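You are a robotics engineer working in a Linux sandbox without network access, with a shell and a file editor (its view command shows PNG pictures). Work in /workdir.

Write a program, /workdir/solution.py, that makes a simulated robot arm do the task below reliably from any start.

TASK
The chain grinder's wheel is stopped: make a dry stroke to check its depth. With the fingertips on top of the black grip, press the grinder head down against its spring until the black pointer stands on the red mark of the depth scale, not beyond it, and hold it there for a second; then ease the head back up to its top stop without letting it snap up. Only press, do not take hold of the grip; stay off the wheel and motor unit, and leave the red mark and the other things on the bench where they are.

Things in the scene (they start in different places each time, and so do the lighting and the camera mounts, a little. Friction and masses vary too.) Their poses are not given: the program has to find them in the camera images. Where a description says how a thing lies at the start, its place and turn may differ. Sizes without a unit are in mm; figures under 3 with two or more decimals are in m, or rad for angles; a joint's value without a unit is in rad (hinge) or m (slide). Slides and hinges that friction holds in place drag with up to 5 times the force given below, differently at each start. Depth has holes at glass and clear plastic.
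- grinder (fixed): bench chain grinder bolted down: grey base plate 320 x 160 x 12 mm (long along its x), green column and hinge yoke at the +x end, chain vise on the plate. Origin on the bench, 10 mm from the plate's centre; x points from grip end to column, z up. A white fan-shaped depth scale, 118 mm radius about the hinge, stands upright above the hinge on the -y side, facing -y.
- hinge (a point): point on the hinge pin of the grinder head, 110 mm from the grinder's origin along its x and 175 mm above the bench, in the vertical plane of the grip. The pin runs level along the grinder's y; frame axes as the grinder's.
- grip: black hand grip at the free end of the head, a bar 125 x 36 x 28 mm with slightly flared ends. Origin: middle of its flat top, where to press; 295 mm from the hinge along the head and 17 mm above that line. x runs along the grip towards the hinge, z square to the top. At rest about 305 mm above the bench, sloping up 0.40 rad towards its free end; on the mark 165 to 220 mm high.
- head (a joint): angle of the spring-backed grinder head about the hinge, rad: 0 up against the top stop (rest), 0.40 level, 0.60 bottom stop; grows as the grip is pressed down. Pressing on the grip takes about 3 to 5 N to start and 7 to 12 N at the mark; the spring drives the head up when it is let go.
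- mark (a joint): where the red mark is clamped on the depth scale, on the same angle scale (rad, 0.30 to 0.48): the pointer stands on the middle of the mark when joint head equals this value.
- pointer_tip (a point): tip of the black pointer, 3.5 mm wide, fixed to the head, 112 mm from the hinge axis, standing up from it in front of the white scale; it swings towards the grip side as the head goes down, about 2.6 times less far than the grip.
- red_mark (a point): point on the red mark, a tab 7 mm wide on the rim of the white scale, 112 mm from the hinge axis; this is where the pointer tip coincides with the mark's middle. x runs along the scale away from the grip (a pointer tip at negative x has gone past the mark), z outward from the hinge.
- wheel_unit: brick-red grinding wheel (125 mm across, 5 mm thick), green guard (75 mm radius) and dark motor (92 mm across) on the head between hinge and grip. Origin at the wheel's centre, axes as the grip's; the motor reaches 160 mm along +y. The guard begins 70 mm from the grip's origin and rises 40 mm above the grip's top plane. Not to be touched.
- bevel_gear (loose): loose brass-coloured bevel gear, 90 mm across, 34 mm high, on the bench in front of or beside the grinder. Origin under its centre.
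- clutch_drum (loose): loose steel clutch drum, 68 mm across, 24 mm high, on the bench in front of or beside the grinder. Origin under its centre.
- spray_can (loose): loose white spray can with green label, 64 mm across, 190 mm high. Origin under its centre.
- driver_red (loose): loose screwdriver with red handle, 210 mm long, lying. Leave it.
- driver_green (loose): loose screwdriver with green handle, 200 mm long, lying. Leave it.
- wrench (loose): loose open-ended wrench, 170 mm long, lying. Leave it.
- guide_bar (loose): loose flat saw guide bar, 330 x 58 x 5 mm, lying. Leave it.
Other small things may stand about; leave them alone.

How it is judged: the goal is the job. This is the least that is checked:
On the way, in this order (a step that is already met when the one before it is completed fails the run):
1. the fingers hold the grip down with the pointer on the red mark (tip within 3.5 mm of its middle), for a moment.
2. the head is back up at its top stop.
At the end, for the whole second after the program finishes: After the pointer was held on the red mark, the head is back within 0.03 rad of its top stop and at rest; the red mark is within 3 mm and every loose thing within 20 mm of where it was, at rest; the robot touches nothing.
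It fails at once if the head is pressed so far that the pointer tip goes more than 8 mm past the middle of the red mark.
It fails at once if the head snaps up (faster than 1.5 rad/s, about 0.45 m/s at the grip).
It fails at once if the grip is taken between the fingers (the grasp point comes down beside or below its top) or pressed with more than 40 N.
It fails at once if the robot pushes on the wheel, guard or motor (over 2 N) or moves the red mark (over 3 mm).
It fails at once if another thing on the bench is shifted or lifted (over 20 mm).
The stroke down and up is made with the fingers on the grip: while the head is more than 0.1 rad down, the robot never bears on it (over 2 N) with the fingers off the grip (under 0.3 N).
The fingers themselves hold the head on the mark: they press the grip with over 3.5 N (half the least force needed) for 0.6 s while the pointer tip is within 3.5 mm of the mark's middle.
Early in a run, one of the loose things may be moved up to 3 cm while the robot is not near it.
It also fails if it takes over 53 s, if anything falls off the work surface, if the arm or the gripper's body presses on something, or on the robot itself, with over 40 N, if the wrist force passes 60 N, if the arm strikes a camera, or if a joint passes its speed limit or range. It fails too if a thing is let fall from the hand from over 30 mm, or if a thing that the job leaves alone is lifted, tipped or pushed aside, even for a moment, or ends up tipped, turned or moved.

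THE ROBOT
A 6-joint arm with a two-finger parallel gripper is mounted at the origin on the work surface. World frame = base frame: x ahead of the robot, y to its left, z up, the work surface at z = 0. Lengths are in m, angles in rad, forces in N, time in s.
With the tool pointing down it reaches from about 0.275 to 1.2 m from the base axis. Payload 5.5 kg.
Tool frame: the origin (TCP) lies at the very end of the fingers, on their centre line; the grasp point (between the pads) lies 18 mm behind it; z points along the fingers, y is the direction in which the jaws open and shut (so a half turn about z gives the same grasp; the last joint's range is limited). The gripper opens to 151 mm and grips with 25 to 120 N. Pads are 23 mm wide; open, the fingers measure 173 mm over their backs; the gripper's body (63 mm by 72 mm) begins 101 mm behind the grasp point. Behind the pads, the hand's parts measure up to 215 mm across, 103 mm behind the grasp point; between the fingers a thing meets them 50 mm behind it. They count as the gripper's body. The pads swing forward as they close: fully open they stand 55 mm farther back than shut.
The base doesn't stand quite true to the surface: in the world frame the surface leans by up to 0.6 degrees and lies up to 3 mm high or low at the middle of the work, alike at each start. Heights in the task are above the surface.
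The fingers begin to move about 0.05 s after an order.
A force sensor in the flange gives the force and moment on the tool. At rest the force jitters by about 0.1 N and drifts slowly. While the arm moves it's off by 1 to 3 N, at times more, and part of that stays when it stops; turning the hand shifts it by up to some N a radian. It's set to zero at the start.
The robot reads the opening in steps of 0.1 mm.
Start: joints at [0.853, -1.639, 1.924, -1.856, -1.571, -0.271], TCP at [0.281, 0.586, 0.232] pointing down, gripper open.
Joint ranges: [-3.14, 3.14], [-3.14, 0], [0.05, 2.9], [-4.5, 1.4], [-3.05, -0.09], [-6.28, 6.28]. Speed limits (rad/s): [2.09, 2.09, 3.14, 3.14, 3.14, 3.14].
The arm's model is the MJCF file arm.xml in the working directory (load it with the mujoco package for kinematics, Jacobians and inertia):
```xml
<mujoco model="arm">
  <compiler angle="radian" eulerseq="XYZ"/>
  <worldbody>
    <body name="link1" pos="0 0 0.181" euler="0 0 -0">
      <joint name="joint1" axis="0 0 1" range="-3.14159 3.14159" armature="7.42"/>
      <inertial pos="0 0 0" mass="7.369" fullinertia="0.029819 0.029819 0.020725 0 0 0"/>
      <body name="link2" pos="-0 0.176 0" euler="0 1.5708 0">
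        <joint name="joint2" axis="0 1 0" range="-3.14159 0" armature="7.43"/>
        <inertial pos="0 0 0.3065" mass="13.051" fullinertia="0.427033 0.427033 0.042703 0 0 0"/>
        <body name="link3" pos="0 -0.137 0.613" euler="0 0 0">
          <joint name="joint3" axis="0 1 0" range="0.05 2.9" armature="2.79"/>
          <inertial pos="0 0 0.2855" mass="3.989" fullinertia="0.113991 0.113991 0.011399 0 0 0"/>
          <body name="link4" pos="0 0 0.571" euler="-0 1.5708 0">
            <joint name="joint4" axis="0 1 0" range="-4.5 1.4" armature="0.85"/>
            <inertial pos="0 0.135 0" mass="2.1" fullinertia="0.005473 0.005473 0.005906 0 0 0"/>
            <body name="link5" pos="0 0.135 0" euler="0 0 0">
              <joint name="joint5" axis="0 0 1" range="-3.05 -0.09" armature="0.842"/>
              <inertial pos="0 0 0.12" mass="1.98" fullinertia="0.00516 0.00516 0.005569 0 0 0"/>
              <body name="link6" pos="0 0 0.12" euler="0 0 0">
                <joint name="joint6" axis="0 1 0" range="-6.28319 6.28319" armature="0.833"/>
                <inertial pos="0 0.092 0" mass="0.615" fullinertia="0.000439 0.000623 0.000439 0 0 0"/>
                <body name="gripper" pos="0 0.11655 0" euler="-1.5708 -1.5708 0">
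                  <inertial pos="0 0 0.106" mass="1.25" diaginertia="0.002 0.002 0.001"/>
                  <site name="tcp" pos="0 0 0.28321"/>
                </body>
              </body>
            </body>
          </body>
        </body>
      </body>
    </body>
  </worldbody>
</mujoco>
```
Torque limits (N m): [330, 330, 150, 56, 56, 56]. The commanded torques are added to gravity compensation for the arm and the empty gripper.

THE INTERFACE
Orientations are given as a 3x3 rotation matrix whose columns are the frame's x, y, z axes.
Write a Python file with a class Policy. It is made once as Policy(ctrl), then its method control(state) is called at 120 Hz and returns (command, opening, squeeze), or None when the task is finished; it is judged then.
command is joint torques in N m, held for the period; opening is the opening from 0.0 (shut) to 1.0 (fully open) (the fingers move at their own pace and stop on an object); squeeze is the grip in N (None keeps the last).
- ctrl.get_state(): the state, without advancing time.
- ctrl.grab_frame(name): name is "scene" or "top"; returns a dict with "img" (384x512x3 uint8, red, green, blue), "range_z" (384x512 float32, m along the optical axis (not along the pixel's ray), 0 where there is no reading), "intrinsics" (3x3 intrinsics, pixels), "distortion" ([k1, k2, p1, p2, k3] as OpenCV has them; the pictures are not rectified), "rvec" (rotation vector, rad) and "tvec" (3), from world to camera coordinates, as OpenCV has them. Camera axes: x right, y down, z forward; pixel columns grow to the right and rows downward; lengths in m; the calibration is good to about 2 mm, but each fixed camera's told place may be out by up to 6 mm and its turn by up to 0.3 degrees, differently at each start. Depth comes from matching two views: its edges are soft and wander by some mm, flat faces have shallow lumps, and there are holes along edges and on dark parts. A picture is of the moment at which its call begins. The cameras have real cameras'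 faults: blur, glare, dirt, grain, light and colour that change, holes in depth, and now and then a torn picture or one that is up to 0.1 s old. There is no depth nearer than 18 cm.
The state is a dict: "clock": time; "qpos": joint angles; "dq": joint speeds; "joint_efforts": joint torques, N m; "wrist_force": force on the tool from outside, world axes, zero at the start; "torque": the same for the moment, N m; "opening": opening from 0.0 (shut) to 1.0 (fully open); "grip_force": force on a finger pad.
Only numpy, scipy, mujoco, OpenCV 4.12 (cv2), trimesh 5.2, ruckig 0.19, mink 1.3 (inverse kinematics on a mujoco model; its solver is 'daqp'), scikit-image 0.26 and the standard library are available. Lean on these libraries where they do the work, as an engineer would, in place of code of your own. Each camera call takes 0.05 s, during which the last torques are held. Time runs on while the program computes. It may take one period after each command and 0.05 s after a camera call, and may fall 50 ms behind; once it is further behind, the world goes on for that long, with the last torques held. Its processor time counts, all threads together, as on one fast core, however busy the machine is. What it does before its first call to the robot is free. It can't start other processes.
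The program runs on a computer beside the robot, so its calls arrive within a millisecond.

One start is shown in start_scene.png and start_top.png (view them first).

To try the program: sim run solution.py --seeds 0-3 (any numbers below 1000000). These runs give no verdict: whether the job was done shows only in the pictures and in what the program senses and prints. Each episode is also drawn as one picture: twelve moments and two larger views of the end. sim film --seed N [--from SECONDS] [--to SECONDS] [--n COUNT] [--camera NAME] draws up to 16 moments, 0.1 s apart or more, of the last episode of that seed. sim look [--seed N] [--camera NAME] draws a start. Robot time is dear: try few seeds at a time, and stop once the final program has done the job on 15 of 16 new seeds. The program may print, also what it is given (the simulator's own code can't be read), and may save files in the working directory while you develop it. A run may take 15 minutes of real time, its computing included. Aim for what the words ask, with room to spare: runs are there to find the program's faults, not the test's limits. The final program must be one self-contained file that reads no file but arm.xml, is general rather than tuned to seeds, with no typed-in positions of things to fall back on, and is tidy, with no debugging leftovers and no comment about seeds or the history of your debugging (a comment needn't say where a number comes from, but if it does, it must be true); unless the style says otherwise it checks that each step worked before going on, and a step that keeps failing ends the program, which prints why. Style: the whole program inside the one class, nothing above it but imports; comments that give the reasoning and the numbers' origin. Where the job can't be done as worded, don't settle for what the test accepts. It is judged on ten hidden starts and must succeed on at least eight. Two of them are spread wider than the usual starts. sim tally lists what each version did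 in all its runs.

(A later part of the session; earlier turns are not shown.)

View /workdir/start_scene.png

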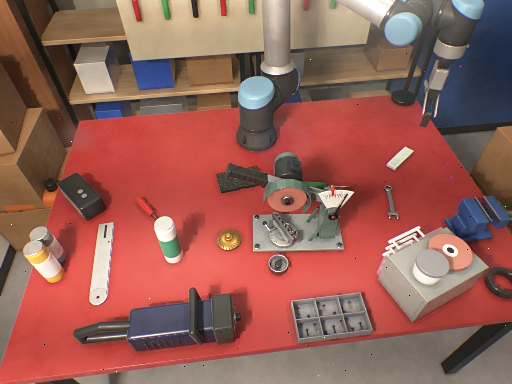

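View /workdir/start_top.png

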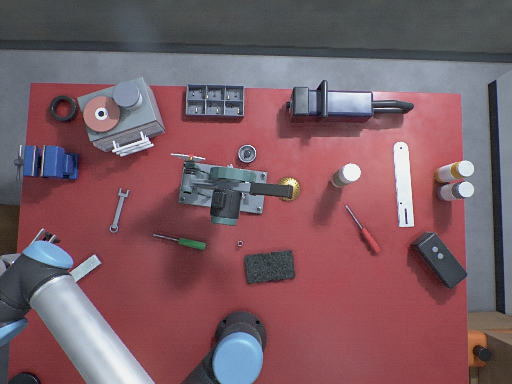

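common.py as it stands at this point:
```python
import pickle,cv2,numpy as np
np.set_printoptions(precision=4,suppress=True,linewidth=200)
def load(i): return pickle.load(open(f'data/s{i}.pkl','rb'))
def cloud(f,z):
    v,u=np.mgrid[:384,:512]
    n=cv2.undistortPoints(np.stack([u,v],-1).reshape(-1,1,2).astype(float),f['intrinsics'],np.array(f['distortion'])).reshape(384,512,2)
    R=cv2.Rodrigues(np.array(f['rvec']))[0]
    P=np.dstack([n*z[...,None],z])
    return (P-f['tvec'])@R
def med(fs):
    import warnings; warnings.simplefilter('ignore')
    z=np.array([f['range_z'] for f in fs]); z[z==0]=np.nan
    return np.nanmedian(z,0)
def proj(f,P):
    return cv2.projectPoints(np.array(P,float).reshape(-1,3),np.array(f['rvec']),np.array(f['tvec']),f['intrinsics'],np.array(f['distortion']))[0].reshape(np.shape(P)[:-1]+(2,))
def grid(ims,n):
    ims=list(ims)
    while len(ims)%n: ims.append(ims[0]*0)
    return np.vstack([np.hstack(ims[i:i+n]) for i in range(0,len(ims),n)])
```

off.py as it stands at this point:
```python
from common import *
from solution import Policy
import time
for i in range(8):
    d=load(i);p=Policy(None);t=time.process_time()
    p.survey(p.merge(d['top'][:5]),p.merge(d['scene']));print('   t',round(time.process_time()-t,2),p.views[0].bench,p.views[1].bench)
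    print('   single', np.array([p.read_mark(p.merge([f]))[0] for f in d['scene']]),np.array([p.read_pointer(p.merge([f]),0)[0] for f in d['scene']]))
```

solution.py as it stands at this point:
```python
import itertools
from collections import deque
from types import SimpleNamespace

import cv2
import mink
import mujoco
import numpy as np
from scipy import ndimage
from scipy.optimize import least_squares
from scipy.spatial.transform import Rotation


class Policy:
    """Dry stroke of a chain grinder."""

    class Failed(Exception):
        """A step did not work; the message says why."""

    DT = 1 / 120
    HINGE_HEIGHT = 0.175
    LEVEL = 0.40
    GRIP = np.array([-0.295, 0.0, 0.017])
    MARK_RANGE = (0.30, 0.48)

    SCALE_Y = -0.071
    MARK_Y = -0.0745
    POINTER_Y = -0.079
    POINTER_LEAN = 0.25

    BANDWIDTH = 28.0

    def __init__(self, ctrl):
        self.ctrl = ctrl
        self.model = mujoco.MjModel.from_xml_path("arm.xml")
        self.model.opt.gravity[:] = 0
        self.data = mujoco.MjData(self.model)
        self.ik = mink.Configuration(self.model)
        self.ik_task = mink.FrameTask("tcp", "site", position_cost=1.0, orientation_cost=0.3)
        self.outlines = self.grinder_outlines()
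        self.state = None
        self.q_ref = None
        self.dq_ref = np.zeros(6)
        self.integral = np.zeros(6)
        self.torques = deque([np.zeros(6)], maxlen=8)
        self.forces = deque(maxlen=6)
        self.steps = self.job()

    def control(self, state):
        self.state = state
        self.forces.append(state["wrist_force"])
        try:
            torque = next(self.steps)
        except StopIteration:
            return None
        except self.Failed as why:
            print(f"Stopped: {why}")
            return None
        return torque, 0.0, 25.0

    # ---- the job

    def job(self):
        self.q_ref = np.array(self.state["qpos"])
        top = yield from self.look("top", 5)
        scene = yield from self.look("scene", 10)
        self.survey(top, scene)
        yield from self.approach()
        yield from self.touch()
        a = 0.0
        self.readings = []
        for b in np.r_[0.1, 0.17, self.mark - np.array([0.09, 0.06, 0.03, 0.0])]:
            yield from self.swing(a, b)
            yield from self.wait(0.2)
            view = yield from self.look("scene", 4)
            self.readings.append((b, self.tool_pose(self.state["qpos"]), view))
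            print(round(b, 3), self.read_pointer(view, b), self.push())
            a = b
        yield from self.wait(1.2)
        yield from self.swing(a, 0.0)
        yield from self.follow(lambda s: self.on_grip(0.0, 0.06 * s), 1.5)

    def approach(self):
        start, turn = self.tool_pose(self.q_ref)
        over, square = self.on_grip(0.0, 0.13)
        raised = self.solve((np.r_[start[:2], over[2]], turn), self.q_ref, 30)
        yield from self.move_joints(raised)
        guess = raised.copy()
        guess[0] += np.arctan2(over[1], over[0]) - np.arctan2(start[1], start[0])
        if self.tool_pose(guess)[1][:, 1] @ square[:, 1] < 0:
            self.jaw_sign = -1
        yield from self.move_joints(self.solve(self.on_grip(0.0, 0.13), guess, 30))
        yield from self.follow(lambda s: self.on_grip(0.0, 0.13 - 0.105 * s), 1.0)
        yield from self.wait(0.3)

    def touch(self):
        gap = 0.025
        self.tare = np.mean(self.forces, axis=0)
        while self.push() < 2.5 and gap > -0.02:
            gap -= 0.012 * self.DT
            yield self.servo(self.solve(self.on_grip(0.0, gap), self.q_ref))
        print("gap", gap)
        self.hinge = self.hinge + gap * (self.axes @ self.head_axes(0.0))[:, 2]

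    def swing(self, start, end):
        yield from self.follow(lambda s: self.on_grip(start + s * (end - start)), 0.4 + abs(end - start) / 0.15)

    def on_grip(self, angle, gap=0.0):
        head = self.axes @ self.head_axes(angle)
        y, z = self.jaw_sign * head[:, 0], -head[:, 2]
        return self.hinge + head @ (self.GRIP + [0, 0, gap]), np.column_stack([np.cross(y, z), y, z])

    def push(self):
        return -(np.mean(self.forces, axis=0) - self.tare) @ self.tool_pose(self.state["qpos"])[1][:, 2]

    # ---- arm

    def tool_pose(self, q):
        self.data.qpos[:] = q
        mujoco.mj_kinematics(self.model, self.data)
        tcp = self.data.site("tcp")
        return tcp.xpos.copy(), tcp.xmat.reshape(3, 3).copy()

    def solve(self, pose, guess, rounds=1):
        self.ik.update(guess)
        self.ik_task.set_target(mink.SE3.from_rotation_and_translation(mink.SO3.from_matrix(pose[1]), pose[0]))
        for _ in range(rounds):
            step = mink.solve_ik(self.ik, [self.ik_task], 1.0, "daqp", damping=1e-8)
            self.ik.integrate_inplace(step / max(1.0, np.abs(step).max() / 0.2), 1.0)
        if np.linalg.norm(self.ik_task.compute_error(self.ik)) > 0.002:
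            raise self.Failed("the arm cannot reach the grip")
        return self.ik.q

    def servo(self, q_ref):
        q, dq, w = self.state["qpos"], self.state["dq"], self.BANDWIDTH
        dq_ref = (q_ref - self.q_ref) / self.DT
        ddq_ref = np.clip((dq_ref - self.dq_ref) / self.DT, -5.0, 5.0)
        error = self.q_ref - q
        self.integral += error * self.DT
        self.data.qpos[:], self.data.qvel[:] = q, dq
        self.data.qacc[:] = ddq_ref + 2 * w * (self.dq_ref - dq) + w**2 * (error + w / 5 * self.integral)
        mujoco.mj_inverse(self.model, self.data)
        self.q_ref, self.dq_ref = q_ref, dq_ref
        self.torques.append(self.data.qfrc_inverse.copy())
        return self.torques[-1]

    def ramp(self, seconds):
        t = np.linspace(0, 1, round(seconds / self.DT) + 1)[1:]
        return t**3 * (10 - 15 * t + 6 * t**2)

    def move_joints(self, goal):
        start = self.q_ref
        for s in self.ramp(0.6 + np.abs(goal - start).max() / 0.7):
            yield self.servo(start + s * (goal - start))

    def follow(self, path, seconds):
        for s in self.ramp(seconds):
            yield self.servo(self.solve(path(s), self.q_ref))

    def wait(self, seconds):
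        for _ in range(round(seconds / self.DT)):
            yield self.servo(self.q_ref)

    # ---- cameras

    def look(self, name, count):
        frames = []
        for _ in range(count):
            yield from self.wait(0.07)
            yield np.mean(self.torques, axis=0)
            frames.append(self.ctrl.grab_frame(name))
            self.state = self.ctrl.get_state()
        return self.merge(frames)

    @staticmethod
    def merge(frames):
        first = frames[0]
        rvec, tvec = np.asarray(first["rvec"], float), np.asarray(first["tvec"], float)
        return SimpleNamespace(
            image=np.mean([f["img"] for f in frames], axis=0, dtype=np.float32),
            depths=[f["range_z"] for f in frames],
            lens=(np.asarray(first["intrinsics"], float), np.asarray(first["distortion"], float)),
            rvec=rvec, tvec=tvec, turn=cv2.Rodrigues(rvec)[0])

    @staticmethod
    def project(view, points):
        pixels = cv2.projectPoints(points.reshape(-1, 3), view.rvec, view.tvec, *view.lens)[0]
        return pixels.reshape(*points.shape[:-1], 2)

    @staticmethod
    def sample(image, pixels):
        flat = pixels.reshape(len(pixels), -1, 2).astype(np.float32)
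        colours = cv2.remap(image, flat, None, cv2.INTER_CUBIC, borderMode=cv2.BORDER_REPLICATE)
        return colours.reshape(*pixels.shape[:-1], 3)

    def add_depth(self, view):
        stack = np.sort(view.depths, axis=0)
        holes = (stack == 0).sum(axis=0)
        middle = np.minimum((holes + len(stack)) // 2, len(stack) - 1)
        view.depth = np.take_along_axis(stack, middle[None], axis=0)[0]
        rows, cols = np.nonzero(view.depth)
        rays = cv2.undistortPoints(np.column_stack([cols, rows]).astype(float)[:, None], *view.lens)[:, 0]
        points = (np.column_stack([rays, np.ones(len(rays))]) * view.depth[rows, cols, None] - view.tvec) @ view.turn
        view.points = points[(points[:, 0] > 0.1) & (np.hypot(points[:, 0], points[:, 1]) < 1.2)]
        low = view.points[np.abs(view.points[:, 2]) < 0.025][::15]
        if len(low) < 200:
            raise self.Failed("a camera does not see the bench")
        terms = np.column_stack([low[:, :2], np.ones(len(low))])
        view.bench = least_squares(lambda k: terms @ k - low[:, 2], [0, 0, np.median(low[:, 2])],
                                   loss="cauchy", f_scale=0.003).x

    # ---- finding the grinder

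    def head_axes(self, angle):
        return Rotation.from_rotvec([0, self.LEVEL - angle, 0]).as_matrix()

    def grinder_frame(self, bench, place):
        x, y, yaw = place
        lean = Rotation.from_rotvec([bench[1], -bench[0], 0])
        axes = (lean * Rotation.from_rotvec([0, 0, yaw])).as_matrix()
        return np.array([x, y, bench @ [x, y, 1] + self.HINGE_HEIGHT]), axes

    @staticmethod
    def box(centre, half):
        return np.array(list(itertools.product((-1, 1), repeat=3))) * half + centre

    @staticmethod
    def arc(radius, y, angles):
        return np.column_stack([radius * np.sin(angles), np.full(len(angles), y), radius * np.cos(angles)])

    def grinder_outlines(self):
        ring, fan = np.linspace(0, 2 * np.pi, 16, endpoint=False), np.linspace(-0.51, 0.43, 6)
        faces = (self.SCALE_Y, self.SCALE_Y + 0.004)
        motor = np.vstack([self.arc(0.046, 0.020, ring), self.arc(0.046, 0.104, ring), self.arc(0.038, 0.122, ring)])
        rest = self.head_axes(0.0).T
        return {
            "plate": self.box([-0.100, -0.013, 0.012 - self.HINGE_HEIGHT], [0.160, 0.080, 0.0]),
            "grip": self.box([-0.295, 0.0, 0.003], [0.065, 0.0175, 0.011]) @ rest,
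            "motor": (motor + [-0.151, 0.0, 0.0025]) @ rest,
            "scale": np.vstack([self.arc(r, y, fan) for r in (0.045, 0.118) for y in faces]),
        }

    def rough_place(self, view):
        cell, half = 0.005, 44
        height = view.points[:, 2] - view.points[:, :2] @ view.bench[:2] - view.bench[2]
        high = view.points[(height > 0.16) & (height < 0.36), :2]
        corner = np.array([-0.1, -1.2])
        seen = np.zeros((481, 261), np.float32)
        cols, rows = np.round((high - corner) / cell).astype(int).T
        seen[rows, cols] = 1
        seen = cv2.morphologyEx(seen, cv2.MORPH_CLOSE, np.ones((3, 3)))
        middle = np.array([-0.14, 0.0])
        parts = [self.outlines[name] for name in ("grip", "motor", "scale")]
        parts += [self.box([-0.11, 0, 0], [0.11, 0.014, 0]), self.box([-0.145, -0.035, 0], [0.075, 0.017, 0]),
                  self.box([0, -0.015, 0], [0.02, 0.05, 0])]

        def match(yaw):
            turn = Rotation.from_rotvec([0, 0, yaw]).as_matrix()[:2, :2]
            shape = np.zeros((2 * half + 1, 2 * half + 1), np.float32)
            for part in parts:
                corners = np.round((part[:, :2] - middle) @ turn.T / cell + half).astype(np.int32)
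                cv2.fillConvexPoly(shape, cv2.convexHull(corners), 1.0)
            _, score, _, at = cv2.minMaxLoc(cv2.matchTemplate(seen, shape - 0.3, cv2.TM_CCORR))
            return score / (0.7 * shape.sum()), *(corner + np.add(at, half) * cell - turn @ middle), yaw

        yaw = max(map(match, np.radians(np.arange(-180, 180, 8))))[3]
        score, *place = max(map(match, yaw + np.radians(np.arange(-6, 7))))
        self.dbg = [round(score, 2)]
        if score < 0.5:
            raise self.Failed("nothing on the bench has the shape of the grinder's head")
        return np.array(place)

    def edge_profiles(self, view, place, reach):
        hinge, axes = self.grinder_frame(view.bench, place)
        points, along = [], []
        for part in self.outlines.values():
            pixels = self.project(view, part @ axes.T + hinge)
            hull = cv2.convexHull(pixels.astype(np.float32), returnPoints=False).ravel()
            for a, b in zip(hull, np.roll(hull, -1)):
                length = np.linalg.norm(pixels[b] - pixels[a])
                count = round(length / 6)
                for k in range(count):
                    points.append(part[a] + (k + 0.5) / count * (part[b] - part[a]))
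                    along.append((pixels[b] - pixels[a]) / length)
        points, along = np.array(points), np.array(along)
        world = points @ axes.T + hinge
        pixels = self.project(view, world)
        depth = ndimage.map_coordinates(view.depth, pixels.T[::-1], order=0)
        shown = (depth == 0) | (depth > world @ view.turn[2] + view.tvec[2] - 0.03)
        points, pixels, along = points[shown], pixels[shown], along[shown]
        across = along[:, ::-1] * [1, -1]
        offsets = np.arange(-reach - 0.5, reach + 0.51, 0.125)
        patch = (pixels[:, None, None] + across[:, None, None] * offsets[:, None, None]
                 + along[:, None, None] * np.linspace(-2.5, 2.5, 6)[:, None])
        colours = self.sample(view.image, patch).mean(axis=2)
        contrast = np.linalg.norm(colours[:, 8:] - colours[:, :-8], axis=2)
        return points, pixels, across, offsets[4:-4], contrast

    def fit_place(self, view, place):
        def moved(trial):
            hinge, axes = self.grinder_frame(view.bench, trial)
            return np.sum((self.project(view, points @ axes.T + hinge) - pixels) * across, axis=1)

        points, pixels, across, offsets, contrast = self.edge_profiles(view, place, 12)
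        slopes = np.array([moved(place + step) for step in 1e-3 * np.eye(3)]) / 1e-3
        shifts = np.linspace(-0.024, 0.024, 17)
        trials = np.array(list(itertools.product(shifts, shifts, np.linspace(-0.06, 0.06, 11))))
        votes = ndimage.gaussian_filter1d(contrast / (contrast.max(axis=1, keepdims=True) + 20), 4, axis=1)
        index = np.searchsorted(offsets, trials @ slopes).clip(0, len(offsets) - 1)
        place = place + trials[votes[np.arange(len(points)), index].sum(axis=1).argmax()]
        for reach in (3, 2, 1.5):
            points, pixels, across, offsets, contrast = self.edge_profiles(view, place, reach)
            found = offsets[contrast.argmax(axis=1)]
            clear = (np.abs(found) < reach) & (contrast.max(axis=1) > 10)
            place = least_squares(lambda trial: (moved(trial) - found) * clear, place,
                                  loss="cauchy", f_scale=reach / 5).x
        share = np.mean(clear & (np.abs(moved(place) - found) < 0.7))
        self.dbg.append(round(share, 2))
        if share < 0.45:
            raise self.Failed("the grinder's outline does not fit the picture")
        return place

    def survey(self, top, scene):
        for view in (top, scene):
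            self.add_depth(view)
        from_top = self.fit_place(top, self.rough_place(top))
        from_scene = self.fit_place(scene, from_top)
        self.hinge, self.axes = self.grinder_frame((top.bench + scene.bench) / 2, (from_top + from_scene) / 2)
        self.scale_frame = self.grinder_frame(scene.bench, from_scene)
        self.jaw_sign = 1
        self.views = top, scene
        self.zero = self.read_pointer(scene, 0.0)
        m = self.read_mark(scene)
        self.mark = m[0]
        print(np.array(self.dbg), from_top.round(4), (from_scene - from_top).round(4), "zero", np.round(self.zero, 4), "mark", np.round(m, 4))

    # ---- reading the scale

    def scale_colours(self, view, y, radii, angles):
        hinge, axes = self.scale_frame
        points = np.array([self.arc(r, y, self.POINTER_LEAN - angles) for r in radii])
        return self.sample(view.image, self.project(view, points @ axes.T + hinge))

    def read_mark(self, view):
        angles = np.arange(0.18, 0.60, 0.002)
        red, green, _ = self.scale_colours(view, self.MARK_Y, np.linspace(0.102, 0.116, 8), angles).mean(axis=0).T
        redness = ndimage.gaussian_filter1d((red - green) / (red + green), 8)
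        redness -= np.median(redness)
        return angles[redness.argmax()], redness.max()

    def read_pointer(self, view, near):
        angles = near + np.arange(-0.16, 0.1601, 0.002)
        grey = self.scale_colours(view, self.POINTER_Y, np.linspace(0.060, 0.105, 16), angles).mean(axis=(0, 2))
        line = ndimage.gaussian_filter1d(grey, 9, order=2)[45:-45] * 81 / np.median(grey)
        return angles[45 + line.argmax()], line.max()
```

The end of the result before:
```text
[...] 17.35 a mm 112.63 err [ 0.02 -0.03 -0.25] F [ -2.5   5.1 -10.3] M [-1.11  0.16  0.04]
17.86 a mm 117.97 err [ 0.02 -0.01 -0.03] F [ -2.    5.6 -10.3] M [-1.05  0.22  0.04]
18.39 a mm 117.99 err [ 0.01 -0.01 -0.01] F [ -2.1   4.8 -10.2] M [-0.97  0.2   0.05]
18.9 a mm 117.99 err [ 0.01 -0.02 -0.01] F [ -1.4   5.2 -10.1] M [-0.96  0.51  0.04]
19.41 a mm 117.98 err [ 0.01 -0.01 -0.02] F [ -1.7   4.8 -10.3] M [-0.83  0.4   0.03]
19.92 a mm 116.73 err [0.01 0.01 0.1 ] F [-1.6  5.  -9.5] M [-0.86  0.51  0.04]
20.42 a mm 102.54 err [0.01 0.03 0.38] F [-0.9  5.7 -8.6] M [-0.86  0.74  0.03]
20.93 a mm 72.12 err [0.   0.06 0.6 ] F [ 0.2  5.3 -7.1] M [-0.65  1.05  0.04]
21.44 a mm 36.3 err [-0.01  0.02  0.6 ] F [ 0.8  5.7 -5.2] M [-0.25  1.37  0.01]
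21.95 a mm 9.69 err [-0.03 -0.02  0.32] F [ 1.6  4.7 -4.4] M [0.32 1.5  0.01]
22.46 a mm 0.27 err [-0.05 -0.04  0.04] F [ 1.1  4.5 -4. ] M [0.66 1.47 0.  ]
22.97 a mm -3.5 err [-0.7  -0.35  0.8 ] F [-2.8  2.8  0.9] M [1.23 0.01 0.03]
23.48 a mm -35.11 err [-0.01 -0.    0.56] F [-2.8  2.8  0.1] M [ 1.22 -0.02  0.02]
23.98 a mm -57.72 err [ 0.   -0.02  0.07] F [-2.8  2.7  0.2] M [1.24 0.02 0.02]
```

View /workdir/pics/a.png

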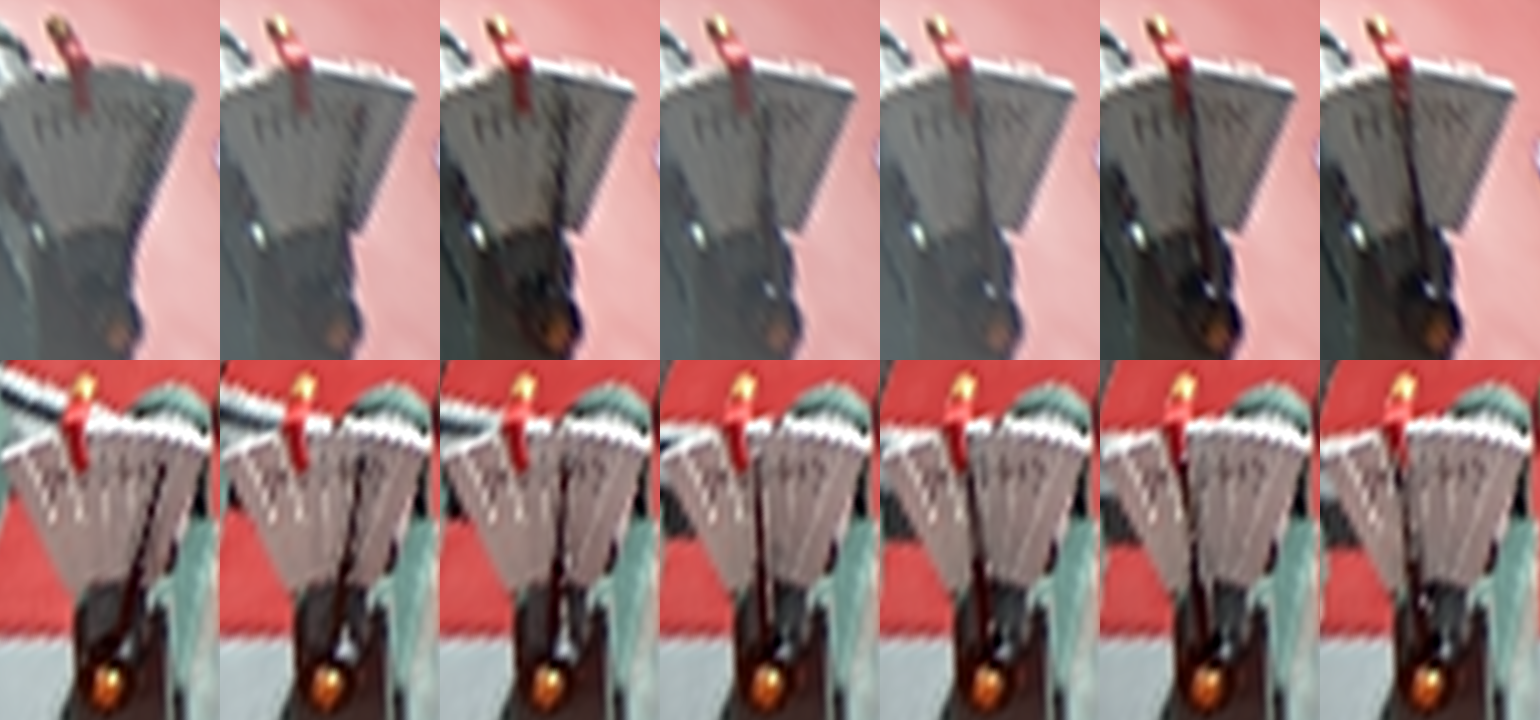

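```bash
cd /workdir; export OMP_NUM_THREADS=1; cat > solution.py <<'E'
import itertools
from collections import deque
from types import SimpleNamespace

import cv2
import mink
import mujoco
import numpy as np
import ruckig
from scipy import ndimage
from scipy.optimize import least_squares
from scipy.spatial.transform import Rotation


class Policy:
    """Dry stroke of a chain grinder: press the head to the red mark, hold it, ease it back up.

    The cameras find the grinder and the mark. The shut fingers feel for the grip's top and then
    swing about the hinge with it, square to its top, so that they neither slide nor roll.
    One pixel is about 3 mm at the scale, nearly the whole 3.5 mm tolerance, so pointer and mark
    are read between pixels, and in the same camera, whose mounting error then drops out.

    Points on the grinder are given from the hinge, in the grinder's axes; angles are those of
    the head joint (0 at the top stop). Steps are generators that yield one torque per period.
    """

    class Failed(Exception):
        """A step did not work; the message says why."""

    DT = 1 / 120
    TRIES = 3

    # From the task's description.
    HINGE_HEIGHT = 0.175
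    LEVEL = 0.40                           # head angle at which the grip is level
    GRIP = np.array([-0.295, 0.0, 0.017])  # middle of the grip's top, in the head's axes
    MARK_RANGE = (0.30, 0.48)
    POINTER_LENGTH = 0.112

    # Estimated from pictures of the grinder. Scale, mark and pointer lie in different planes,
    # which shifts them against each other by some mm when the camera looks from the side.
    SCALE_Y = -0.071
    POINTER_Y = -0.078
    MARK_Y = -0.074                        # taken to lie in the gap between scale and pointer
    POINTER_LEAN = 0.25                    # from upright, away from the grip, at the top stop

    TOUCH_FORCE = 2.0                      # below the 3 N at which the head starts to move
    JAM_FORCE = 25.0                       # twice the most the spring needs; 40 N is the limit
    STANDOFF = 0.025                       # twice what 6 mm and 0.3 degrees of camera error add up to
    HOVER = 0.13                           # brings the fingertips some 90 mm above the whole grinder
    ON_MARK = 0.016                        # rad; 1.8 mm at the pointer's tip, half the tolerance
    BANDWIDTH = 28.0                       # rad/s; stiff against the spring, yet slow for 120 Hz

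    def __init__(self, ctrl):
        self.ctrl = ctrl
        self.model = mujoco.MjModel.from_xml_path("arm.xml")
        self.model.opt.gravity[:] = 0      # the robot compensates gravity itself
        self.data = mujoco.MjData(self.model)
        self.ik = mink.Configuration(self.model)
        self.ik_task = mink.FrameTask("tcp", "site", position_cost=1.0, orientation_cost=0.3)
        self.outlines = self.grinder_outlines()

        self.state = None
        self.q_ref = None
        self.dq_ref = np.zeros(6)
        self.integral = np.zeros(6)
        self.forces = deque(maxlen=6)      # averaged over 0.05 s against the sensor's jitter
        self.tare = np.zeros(3)

        self.hinge = self.axes = None      # the grinder as the arm is to find it
        self.scale_frame = None            # the grinder as the scene camera sees it
        self.mark = None
        self.jaw_sign = 1
        self.angle = None                  # head angle by the arm's pose; None when off the grip
        self.steps = self.job()

    def control(self, state):
        self.state = state
        self.forces.append(state["wrist_force"])
        try:
            # The fingers stay shut throughout, so the grip cannot get between them.
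            return next(self.steps), 0.0, 25.0
        except StopIteration:
            print("Done: the head is back at its top stop.")
        except self.Failed as why:
            print(f"Stopped: {why}.")
        return None

    # ---------------------------------------------------------------- the job

    def job(self):
        self.q_ref = np.array(self.state["qpos"])
        yield from self.attempt(self.survey)
        yield from self.approach()
        try:
            yield from self.attempt(self.touch)
            yield from self.attempt(self.press_to_mark)
            yield from self.attempt(self.hold_on_mark)
        except self.Failed:
            # Whatever went wrong, the head must not be left to snap up.
            if self.angle is not None:
                yield from self.swing(0.0, guarded=False)
            yield from self.stand_off(self.HOVER)
            raise
        yield from self.ease_up()

    def attempt(self, step):
        for _ in range(self.TRIES - 1):
            try:
                return (yield from step())
            except self.Failed as why:
                print(f"Trying again: {why}.")
        return (yield from step())

    def survey(self):
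        """Look from the start pose, where the arm hides nothing of the grinder."""
        top = yield from self.look("top", 5)
        scene = yield from self.look("scene", 9)
        self.locate(top, scene)
        self.mark = self.read_mark(scene)

    def approach(self):
        """Rise above everything on the bench, then cross over to the grip."""
        start, turn = self.tool_pose(self.q_ref)
        over, square = self.on_grip(0.0, self.HOVER)
        raised = self.solve((np.r_[start[:2], over[2]], turn), self.q_ref, rounds=30)
        guess = raised.copy()
        guess[0] += np.arctan2(over[1], over[0]) - np.arctan2(start[1], start[0])
        # Of the two like ways round for the hand, take the one with less wrist turn.
        if self.tool_pose(guess)[1][:, 1] @ square[:, 1] < 0:
            self.jaw_sign = -1
        hovering = self.solve(self.on_grip(0.0, self.HOVER), guess, rounds=30)
        # Make sure that the bottom of the stroke is within reach before setting off.
        self.solve(self.on_grip(self.mark), hovering, rounds=30)
        yield from self.move_joints(raised)
        yield from self.move_joints(hovering)
        if self.state["opening"] > 0.02:
            raise self.Failed("the fingers did not shut")
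        if np.abs(self.state["qpos"] - hovering).max() > 0.02:
            raise self.Failed("the arm did not arrive above the grip")

    def touch(self):
        """Feel for the grip's top, which removes the cameras' error in the direction that counts."""
        yield from self.stand_off(self.STANDOFF)
        yield from self.wait(0.3)
        self.tare = np.mean(self.forces, axis=0)
        gap = self.STANDOFF
        while self.push() < self.TOUCH_FORCE:
            # 15 mm too low, the grasp point (18 mm behind the tips) is still above the grip.
            if gap < -0.015:
                raise self.Failed("the fingers did not meet the grip")
            gap -= 0.015 * self.DT         # under 1 mm while the force is averaged
            yield self.servo(self.solve(self.on_grip(0.0, gap), self.q_ref))
        yield from self.stand_off(gap - 0.002)
        if self.push() < self.TOUCH_FORCE:
            raise self.Failed("what the fingers felt does not push back like the grip")
        self.hinge = self.hinge + gap * (self.axes @ self.head_axes(0.0))[:, 2]
        yield from self.stand_off(0.0)
        self.angle = 0.0

    def press_to_mark(self):
        """Compare pointer and arm at three halts short of the mark, then go the rest of the way.

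        The halts put the pointer on different pixels and ticks, so that their errors differ.
        Each is placed by the readings so far, which keeps the pointer short of the mark.
        """
        leads, lead = [], 0.0
        for short in (0.15, 0.11, 0.07):
            yield from self.swing(self.mark - lead - short)
            view = yield from self.look("scene", 3)
            leads.append(self.read_pointer(view, self.angle) - self.angle)
            lead = np.median(leads)
        if np.diff(np.sort(leads)).min() > self.ON_MARK:
            raise self.Failed("the pointer does not follow the fingers")
        yield from self.swing(self.mark - lead)

    def hold_on_mark(self):
        view = yield from self.look("scene", 5)
        miss = self.read_pointer(view, self.mark) - self.mark
        reading = f"{1000 * self.POINTER_LENGTH * miss:+.1f} mm from the mark"
        if abs(miss) > self.ON_MARK:
            # This reading and the earlier ones disagree, so meet them half way.
            yield from self.swing(self.angle - miss / 2)
            raise self.Failed(f"the pointer stands {reading}")
        yield from self.wait(1.1)
        if self.push() < self.TOUCH_FORCE:
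            raise self.Failed("the fingers are not what holds the head down")
        print(f"Held at {self.mark:.3f} rad with {self.push():.1f} N, pointer {reading}.")

    def ease_up(self):
        """Let the head rise under the fingers, and leave it.

        If it still pushes 0.01 rad before its stop and no longer once the fingers have
        lifted, then it has followed them all the way and now rests on the stop.
        """
        yield from self.swing(0.01, guarded=False)
        yield from self.wait(0.1)
        before = self.push()
        yield from self.swing(0.0, guarded=False)
        self.angle = None
        yield from self.stand_off(self.STANDOFF, speed=0.04)
        relief = before - self.push()
        yield from self.stand_off(self.HOVER)
        yield from self.wait(0.3)
        # On the way up friction works against the spring, so less force is asked for.
        if relief < self.TOUCH_FORCE / 2:
            raise self.Failed("the head was not felt to follow the fingers up to its stop")

    # ---------------------------------------------------------------- moving with the grip

    def head_axes(self, angle):
        return Rotation.from_rotvec([0, self.LEVEL - angle, 0]).as_matrix()

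    def on_grip(self, angle, gap=0.0):
        """Tool pose square to the grip's top, gap above its middle.

        The jaws lie along the grip, so both fingertips bear on it even if they are off centre.
        """
        head = self.axes @ self.head_axes(angle)
        y, z = self.jaw_sign * head[:, 0], -head[:, 2]
        return self.hinge + head @ (self.GRIP + [0, 0, gap]), np.column_stack([np.cross(y, z), y, z])

    def push(self):
        """Force with which the fingers press, along their length."""
        return (self.tare - np.mean(self.forces, axis=0)) @ self.tool_pose(self.state["qpos"])[1][:, 2]

    def stand_off(self, gap, speed=0.12):
        """Move along the normal of the resting grip until the fingertips are gap above it."""
        top, turn = self.on_grip(0.0)
        start = (top - self.tool_pose(self.q_ref)[0]) @ turn[:, 2]
        for (now,) in self.profile([start], [gap], speed):
            yield self.servo(self.solve(self.on_grip(0.0, now), self.q_ref))

    def swing(self, angle, guarded=True):
        """Turn the head to angle at 0.2 rad/s, far below the 1.5 rad/s that count as a snap."""
        for (self.angle,) in self.profile([self.angle], [angle], 0.2):
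            yield self.servo(self.solve(self.on_grip(self.angle), self.q_ref))
            if guarded and self.angle < angle and self.push() > self.JAM_FORCE:
                raise self.Failed("the head is jammed")

    # ---------------------------------------------------------------- the arm

    def tool_pose(self, q):
        self.data.qpos[:] = q
        mujoco.mj_kinematics(self.model, self.data)
        tcp = self.data.site("tcp")
        return tcp.xpos.copy(), tcp.xmat.reshape(3, 3).copy()

    def solve(self, pose, guess, rounds=1):
        """Inverse kinematics; steps of 0.2 rad at most keep it on the branch of the guess."""
        position, turn = pose
        self.ik.update(guess)
        self.ik_task.set_target(mink.SE3.from_rotation_and_translation(mink.SO3.from_matrix(turn), position))
        for _ in range(rounds):
            step = mink.solve_ik(self.ik, [self.ik_task], 1.0, "daqp", damping=1e-8)
            self.ik.integrate_inplace(step / max(1.0, np.abs(step).max() / 0.2), 1.0)
        if np.linalg.norm(self.ik_task.compute_error(self.ik)) > 0.002:
            raise self.Failed("the arm cannot reach the grip")
        return self.ik.q

    def servo(self, q_next):
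        """Computed torque, critically damped; a slow integral takes up friction and the spring."""
        q, dq, w = self.state["qpos"], self.state["dq"], self.BANDWIDTH
        dq_next = (q_next - self.q_ref) / self.DT
        # The clip softens the sudden stop when a guarded move is broken off.
        ddq = np.clip((dq_next - self.dq_ref) / self.DT, -5.0, 5.0)
        error = self.q_ref - q
        self.integral += error * self.DT
        self.data.qpos[:], self.data.qvel[:] = q, dq
        self.data.qacc[:] = ddq + 2 * w * (self.dq_ref - dq) + w**2 * (error + w / 5 * self.integral)
        mujoco.mj_inverse(self.model, self.data)
        self.q_ref, self.dq_ref = q_next, dq_next
        return self.data.qfrc_inverse.copy()

    def profile(self, start, goal, speed):
        """Jerk-limited set points from rest to rest, one per period; full speed takes 0.5 s."""
        count = len(start)
        move, path = ruckig.InputParameter(count), ruckig.Trajectory(count)
        move.current_position, move.target_position = list(start), list(goal)
        move.max_velocity = [speed] * count
        move.max_acceleration = [3 * speed] * count
        move.max_jerk = [18 * speed] * count
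        ruckig.Ruckig(count).calculate(move, path)
        for time in np.arange(self.DT, path.duration + self.DT, self.DT):
            yield np.array(path.at_time(min(time, path.duration))[0])

    def move_joints(self, goal):
        for q in self.profile(self.q_ref, goal, 0.9):  # under half the lowest speed limit
            yield self.servo(q)

    def wait(self, seconds):
        """Stand still; returns the mean torque that this took."""
        torques = []
        for _ in range(round(seconds / self.DT)):
            torques.append(self.servo(self.q_ref))
            yield torques[-1]
        return np.mean(torques, axis=0)

    # ---------------------------------------------------------------- the cameras

    def look(self, name, count):
        """Several pictures of the scene at rest, merged into one view.

        The last torque is held during each camera call. It has to be the steady load alone:
        a servo correction held for six periods overshoots and sets the arm swinging.
        """
        yield from self.wait(0.25)         # the arm settles, and even a 0.1 s old picture shows it so
        steady = yield from self.wait(0.25)
        frames = []
        for _ in range(count):
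            yield from self.wait(0.06)
            yield steady
            frames.append(self.ctrl.grab_frame(name))
            yield steady                   # the state in hand is from before the call
        return self.merge(frames)

    @staticmethod
    def merge(frames):
        """The median lessens grain and drops the odd torn picture."""
        first = frames[0]
        rvec, tvec = np.asarray(first["rvec"], float), np.asarray(first["tvec"], float)
        return SimpleNamespace(
            image=np.median([frame["img"] for frame in frames], axis=0).astype(np.float32),
            depths=[frame["range_z"] for frame in frames],
            lens=(np.asarray(first["intrinsics"], float), np.asarray(first["distortion"], float)),
            rvec=rvec, tvec=tvec, turn=cv2.Rodrigues(rvec)[0])

    @staticmethod
    def project(view, points):
        pixels = cv2.projectPoints(points.reshape(-1, 3), view.rvec, view.tvec, *view.lens)[0]
        return pixels.reshape(*points.shape[:-1], 2)

    @staticmethod
    def sample(image, pixels):
        flat = pixels.reshape(len(pixels), -1, 2).astype(np.float32)
        colours = cv2.remap(image, flat, None, cv2.INTER_CUBIC, borderMode=cv2.BORDER_REPLICATE)
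        return colours.reshape(*pixels.shape[:-1], 3)

    def add_depth(self, view):
        """Give the view its median depth (holes left out), its points and the bench's plane."""
        stack = np.sort(view.depths, axis=0)
        holes = (stack == 0).sum(axis=0)
        middle = np.minimum((holes + len(stack)) // 2, len(stack) - 1)
        view.depth = np.take_along_axis(stack, middle[None], axis=0)[0]
        rows, cols = np.nonzero(view.depth)
        if len(rows) == 0:
            raise self.Failed("a camera gives no depth")
        rays = cv2.undistortPoints(np.column_stack([cols, rows]).astype(float)[:, None], *view.lens)[:, 0]
        points = np.column_stack([rays, np.ones(len(rays))]) * view.depth[rows, cols, None]
        points = (points - view.tvec) @ view.turn
        # Only what lies ahead of the robot's base and within its reach matters.
        view.points = points[(points[:, 0] > 0.1) & (np.hypot(points[:, 0], points[:, 1]) < 1.2)]
        low = view.points[np.abs(view.points[:, 2]) < 0.025][::15]
        if len(low) < 200:
            raise self.Failed("a camera does not see the bench")
        terms = np.column_stack([low[:, :2], np.ones(len(low))])
        view.bench = least_squares(lambda k: terms @ k - low[:, 2], [0, 0, np.median(low[:, 2])],
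                                   loss="cauchy", f_scale=0.003).x  # z = bench @ (x, y, 1)

    # ---------------------------------------------------------------- finding the grinder

    def locate(self, top, scene):
        """Depth finds the grinder; the outlines in the colour pictures, being sharper, place it."""
        self.add_depth(top)
        self.add_depth(scene)
        by_top = self.fit_place(top, self.rough_place(top))
        by_scene = self.fit_place(scene, by_top)
        if np.linalg.norm((by_top - by_scene)[:2]) > self.STANDOFF or abs(by_top[2] - by_scene[2]) > 0.04:
            raise self.Failed("the cameras disagree on where the grinder stands")
        # The two cameras err independently, so the arm goes by their mean.
        self.hinge, self.axes = self.grinder_frame((top.bench + scene.bench) / 2, (by_top + by_scene) / 2)
        self.scale_frame = self.grinder_frame(scene.bench, by_scene)

    def grinder_frame(self, bench, place):
        """Hinge point and axes of a grinder on the leaning bench; place is (hinge x, hinge y, yaw)."""
        x, y, yaw = place
        lean = Rotation.from_rotvec([bench[1], -bench[0], 0])
        axes = (lean * Rotation.from_rotvec([0, 0, yaw])).as_matrix()
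        return np.array([x, y, bench @ [x, y, 1] + self.HINGE_HEIGHT]), axes

    @staticmethod
    def box(centre, half):
        return np.array(list(itertools.product((-1, 1), repeat=3))) * half + centre

    @staticmethod
    def arc(radius, y, angles):
        """Points about the y axis; angles count from upright towards +x."""
        return np.column_stack([radius * np.sin(angles), np.full(len(angles), y), radius * np.cos(angles)])

    def grinder_outlines(self):
        """Corners of four convex parts of the resting grinder.

        The main sizes are the task's; the others, and where the parts sit, were fitted to
        pictures from both cameras. The grip's box is the one that best matches its outline.
        """
        ring, fan = np.linspace(0, 2 * np.pi, 16, endpoint=False), np.linspace(-0.51, 0.43, 6)
        faces = (self.SCALE_Y, self.SCALE_Y + 0.004)
        motor = np.vstack([self.arc(r, y, ring) for r, y in ((0.046, 0.020), (0.046, 0.104), (0.038, 0.122))])
        rest = self.head_axes(0.0).T
        return {
            "plate": self.box([-0.100, -0.013, 0.012 - self.HINGE_HEIGHT], [0.160, 0.080, 0.0]),
            "grip": self.box([-0.295, 0.0, 0.003], [0.065, 0.0175, 0.011]) @ rest,
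            "motor": (motor + [-0.151, 0.0, 0.0025]) @ rest,
            "scale": np.vstack([self.arc(r, y, fan) for r in (0.045, 0.118) for y in faces]),
        }

    def rough_place(self, view):
        """Match the head's plan, at every turn, with a map of what stands at the head's height."""
        cell, corner = 0.005, np.array([-0.1, -1.2])  # the map covers the arm's reach
        height = view.points[:, 2] - view.points[:, :2] @ view.bench[:2] - view.bench[2]
        high = view.points[(height > 0.16) & (height < 0.36), :2]
        seen = np.zeros((481, 261), np.float32)
        cols, rows = np.round((high - corner) / cell).astype(int).T
        seen[rows, cols] = 1
        seen = cv2.morphologyEx(seen, cv2.MORPH_CLOSE, np.ones((3, 3)))
        middle, half = np.array([-0.14, 0.0]), 44     # the plan lies within 44 cells of this point
        parts = [self.outlines[name] for name in ("grip", "motor", "scale")] + [
            self.box([-0.110, 0.0, 0], [0.110, 0.014, 0]),     # beam
            self.box([-0.145, -0.035, 0], [0.075, 0.017, 0]),  # guard
            self.box([0.0, -0.015, 0], [0.020, 0.050, 0])]     # yoke

        def match(yaw):
            turn = Rotation.from_rotvec([0, 0, yaw]).as_matrix()[:2, :2]
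            plan = np.zeros((2 * half + 1, 2 * half + 1), np.float32)
            for part in parts:
                corners = np.round((part[:, :2] - middle) @ turn.T / cell + half).astype(np.int32)
                cv2.fillConvexPoly(plan, cv2.convexHull(corners), 1.0)
            # Cells taken outside the plan count against it, or any big box would match. 1 is perfect.
            _, score, _, at = cv2.minMaxLoc(cv2.matchTemplate(seen, plan - 0.3, cv2.TM_CCORR))
            return score / (0.7 * plan.sum()), *(corner + np.add(at, half) * cell - turn @ middle), yaw

        coarse_yaw = max(map(match, np.radians(np.arange(-180, 180, 8))))[3]
        best, *place = max(map(match, coarse_yaw + np.radians(np.arange(-6, 7))))
        if best < 0.5:
            raise self.Failed("nothing on the bench has the shape of the grinder's head")
        return np.array(place)

    def edge_profiles(self, view, place, reach):
        """Cut the visible outlines into pieces of 6 pixels and sample the colour contrast across each.

        Returns the pieces' points, pixels and normals, the offsets sampled (up to reach pixels
        to either side) and the contrast of each piece at each offset.
        """
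        hinge, axes = self.grinder_frame(view.bench, place)
        points, along = [], []
        for part in self.outlines.values():
            pixels = self.project(view, part @ axes.T + hinge)
            hull = cv2.convexHull(pixels.astype(np.float32), returnPoints=False).ravel()
            for a, b in zip(hull, np.roll(hull, -1)):
                length = np.linalg.norm(pixels[b] - pixels[a])
                count = round(length / 6)
                for k in range(count):
                    points.append(part[a] + (k + 0.5) / count * (part[b] - part[a]))
                    along.append((pixels[b] - pixels[a]) / length)
        points, along = np.array(points), np.array(along)
        world = points @ axes.T + hinge
        pixels = self.project(view, world)
        # A piece is hidden where the camera measures something 30 mm nearer.
        depth = ndimage.map_coordinates(view.depth, pixels.T[::-1], order=0)
        shown = (depth == 0) | (depth > world @ view.turn[2] + view.tvec[2] - 0.03)
        points, pixels, along = points[shown], pixels[shown], along[shown]
        across = along[:, ::-1] * [1, -1]
        offsets = np.arange(-reach - 0.5, reach + 0.51, 1 / 8)
        patch = (pixels[:, None, None] + across[:, None, None] * offsets[:, None, None]
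                 + along[:, None, None] * np.linspace(-2.5, 2.5, 6)[:, None])
        colours = self.sample(view.image, patch).mean(axis=2)
        contrast = np.linalg.norm(colours[:, 8:] - colours[:, :-8], axis=2)  # over one pixel
        return points, pixels, across, offsets[4:-4], contrast

    def fit_place(self, view, place):
        """Shift and turn the grinder on the bench until its outlines lie on the picture's edges."""
        def moved(trial):
            hinge, axes = self.grinder_frame(view.bench, trial)
            return np.sum((self.project(view, points @ axes.T + hinge) - pixels) * across, axis=1)

        # First a vote over all that two cameras can differ by, so as not to settle on a wrong edge.
        points, pixels, across, offsets, contrast = self.edge_profiles(view, place, 12)
        slopes = np.array([moved(place + step) for step in 1e-3 * np.eye(3)]) / 1e-3
        shifts = np.linspace(-0.024, 0.024, 17)
        trials = np.array(list(itertools.product(shifts, shifts, np.linspace(-0.06, 0.06, 11))))
        votes = ndimage.gaussian_filter1d(contrast / (contrast.max(axis=1, keepdims=True) + 20), 4, axis=1)
        index = np.searchsorted(offsets, trials @ slopes).clip(0, len(offsets) - 1)
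        place = place + trials[votes[np.arange(len(points)), index].sum(axis=1).argmax()]
        # Then robust least squares on each piece's strongest edge, in a narrowing window.
        for reach in (3, 2, 1.5):
            points, pixels, across, offsets, contrast = self.edge_profiles(view, place, reach)
            found = offsets[contrast.argmax(axis=1)]
            clear = (np.abs(found) < reach) & (contrast.max(axis=1) > 10)
            place = least_squares(lambda trial: (moved(trial) - found) * clear, place,
                                  loss="cauchy", f_scale=reach / 5).x
        # A true fit has well over half of its pieces on an edge.
        if np.mean(clear & (np.abs(moved(place) - found) < 0.7)) < 0.45:
            raise self.Failed("the grinder's outline does not fit the picture")
        return place

    # ---------------------------------------------------------------- reading the scale

    def scale_colours(self, view, y, radii, angles):
        """Mean colour along the radial line that stands for each head angle, in the plane y."""
        hinge, axes = self.scale_frame
        points = np.array([self.arc(r, y, self.POINTER_LEAN - angles) for r in radii])
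        return self.sample(view.image, self.project(view, points @ axes.T + hinge)).mean(axis=0)

    def read_mark(self, view):
        """Angle of the reddest line just inside the rim, where the scale is all there is behind it.

        Redness is taken as a ratio, which shadows change little.
        """
        low, high = self.MARK_RANGE
        angles = np.arange(low - 0.12, high + 0.12, 0.002)
        red, green, _ = self.scale_colours(view, self.MARK_Y, np.linspace(0.102, 0.116, 8), angles).T
        redness = ndimage.gaussian_filter1d((red - green) / (red + green + 1), 8)  # a quarter of the tab
        angle = angles[redness.argmax()]
        if redness.max() - np.median(redness) < 0.03 or not low - 0.05 < angle < high + 0.05:
            raise self.Failed("the red mark cannot be made out on the scale")
        return angle

    def read_pointer(self, view, near):
        """Angle of the clearest thin dark line within 0.07 rad of near."""
        width, margin = 9, 45              # in steps: about half the pointer, and the filter's run-in
        angles = near + 0.002 * np.arange(-35 - margin, 36 + margin)
        # These radii leave out the dark hub below and the mark above.
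        grey = self.scale_colours(view, self.POINTER_Y, np.linspace(0.060, 0.104, 16), angles).mean(axis=1)
        line = ndimage.gaussian_filter1d(grey / (np.median(grey) + 1), width, order=2)[margin:-margin]
        if line.max() * width**2 < 0.03:
            raise self.Failed("the pointer cannot be made out where it should be")
        return angles[margin + line.argmax()]
E
cat > off.py <<'E'
from common import *
from solution import Policy
import time
for i in range(8):
    d=load(i);p=Policy(None);t=time.process_time();top=p.merge(d['top'][:5]);t1=time.process_time()-t;sc=p.merge(d['scene'][:7])
    p.locate(top,sc);m=p.read_mark(sc)
    # background strength without a pointer
    from scipy import ndimage
    a=np.arange(0,.62,.002);g=p.scale_colours(p.merge(d['scene'][:3]),p.POINTER_Y,np.linspace(.06,.104,16),a).mean(1);bg=(ndimage.gaussian_filter1d(g/np.median(g),9,order=2)*81)[50:-45].max()
    print(i,round(m,3),'t',round(t1,3),round(time.process_time()-t,2),'bg',round(float(bg),3))
# kinematic sweep over wide placements
rng=np.random.default_rng(0);bad=0;lo=9;mx=0
for k in range(60):
    p=Policy(None);yaw=rng.uniform(.7,2.0);c=np.array([rng.uniform(.40,.6),rng.uniform(-.1,.3)])
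    p.hinge,p.axes=p.grinder_frame(np.zeros(3),[*(c+.11*np.array([np.cos(yaw),np.sin(yaw)])),yaw]);p.mark=.48
    p.q_ref=np.array([0.853,-1.639,1.924,-1.856,-1.571,-0.271]);p.state=dict(qpos=p.q_ref,dq=np.zeros(6),opening=0)
    try:
        for _ in p.approach():
            p.state['qpos']=p.q_ref;x=p.tool_pose(p.q_ref)[0]
            if np.linalg.norm(x[:2]-[.281,.586])>.03: lo=min(lo,x[2])
        q=p.solve(p.on_grip(.48),p.q_ref,30);mx=max(mx,q[2])
    except p.Failed as e: bad+=1;print(e,p.on_grip(.48)[0])
print(bad,lo,mx)
E
python3 off.py; cat solution.py wrap.txt > dbg.py; sim run dbg.py --seeds 1,3,6 || sim run dbg.py --seeds 5-6
```

```text
0 0.434 t 0.027 0.28 bg 0.012
1 0.364 t 0.026 0.26 bg 0.014
2 0.406 t 0.03 0.27 bg 0.037
3 0.45 t 0.03 0.26 bg 0.065
4 0.4 t 0.018 0.24 bg 0.021
5 0.306 t 0.025 0.28 bg 0.057
6 0.464 t 0.03 0.29 bg 0.02
7 0.35 t 0.024 0.27 bg 0.035
0 0.41704492509831836 2.4225072264706697
seed 1: ran (24.94 s, 0.28 s of it while the program computed)
  peaks (forces smoothed over 0.04 s; joint_speed as a share of its limit): {'wrist_N': 10.48, 'joint_speed': 0.43}
  printed:
    Held at 0.364 rad with 7.4 N, pointer -0.2 mm from the mark.
    Done: the head is back at its top stop.
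    log 346459
seed 3: ran (25.97 s, 0.28 s of it while the program computed)
  peaks (forces smoothed over 0.04 s; joint_speed as a share of its limit): {'wrist_N': 13.16, 'joint_speed': 0.43}
  printed:
    Held at 0.450 rad with 9.7 N, pointer -0.2 mm from the mark.
    Done: the head is back at its top stop.
    log 451973
seed 6: ran (26.48 s, 0.29 s of it while the program computed)
  peaks (forces smoothed over 0.04 s; joint_speed as a share of its limit): {'wrist_N': 14.65, 'joint_speed': 0.43}
  printed:
    Held at 0.468 rad with 10.7 N, pointer +0.0 mm from the mark.
    Done: the head is back at its top stop.
    log 701396
seed 1 drawn, picture: /workdir/pics/film_14_1.png
seed 3 drawn, picture: /workdir/pics/film_14_3.png
seed 6 drawn, picture: /workdir/pics/film_14_6.png
3 run
```

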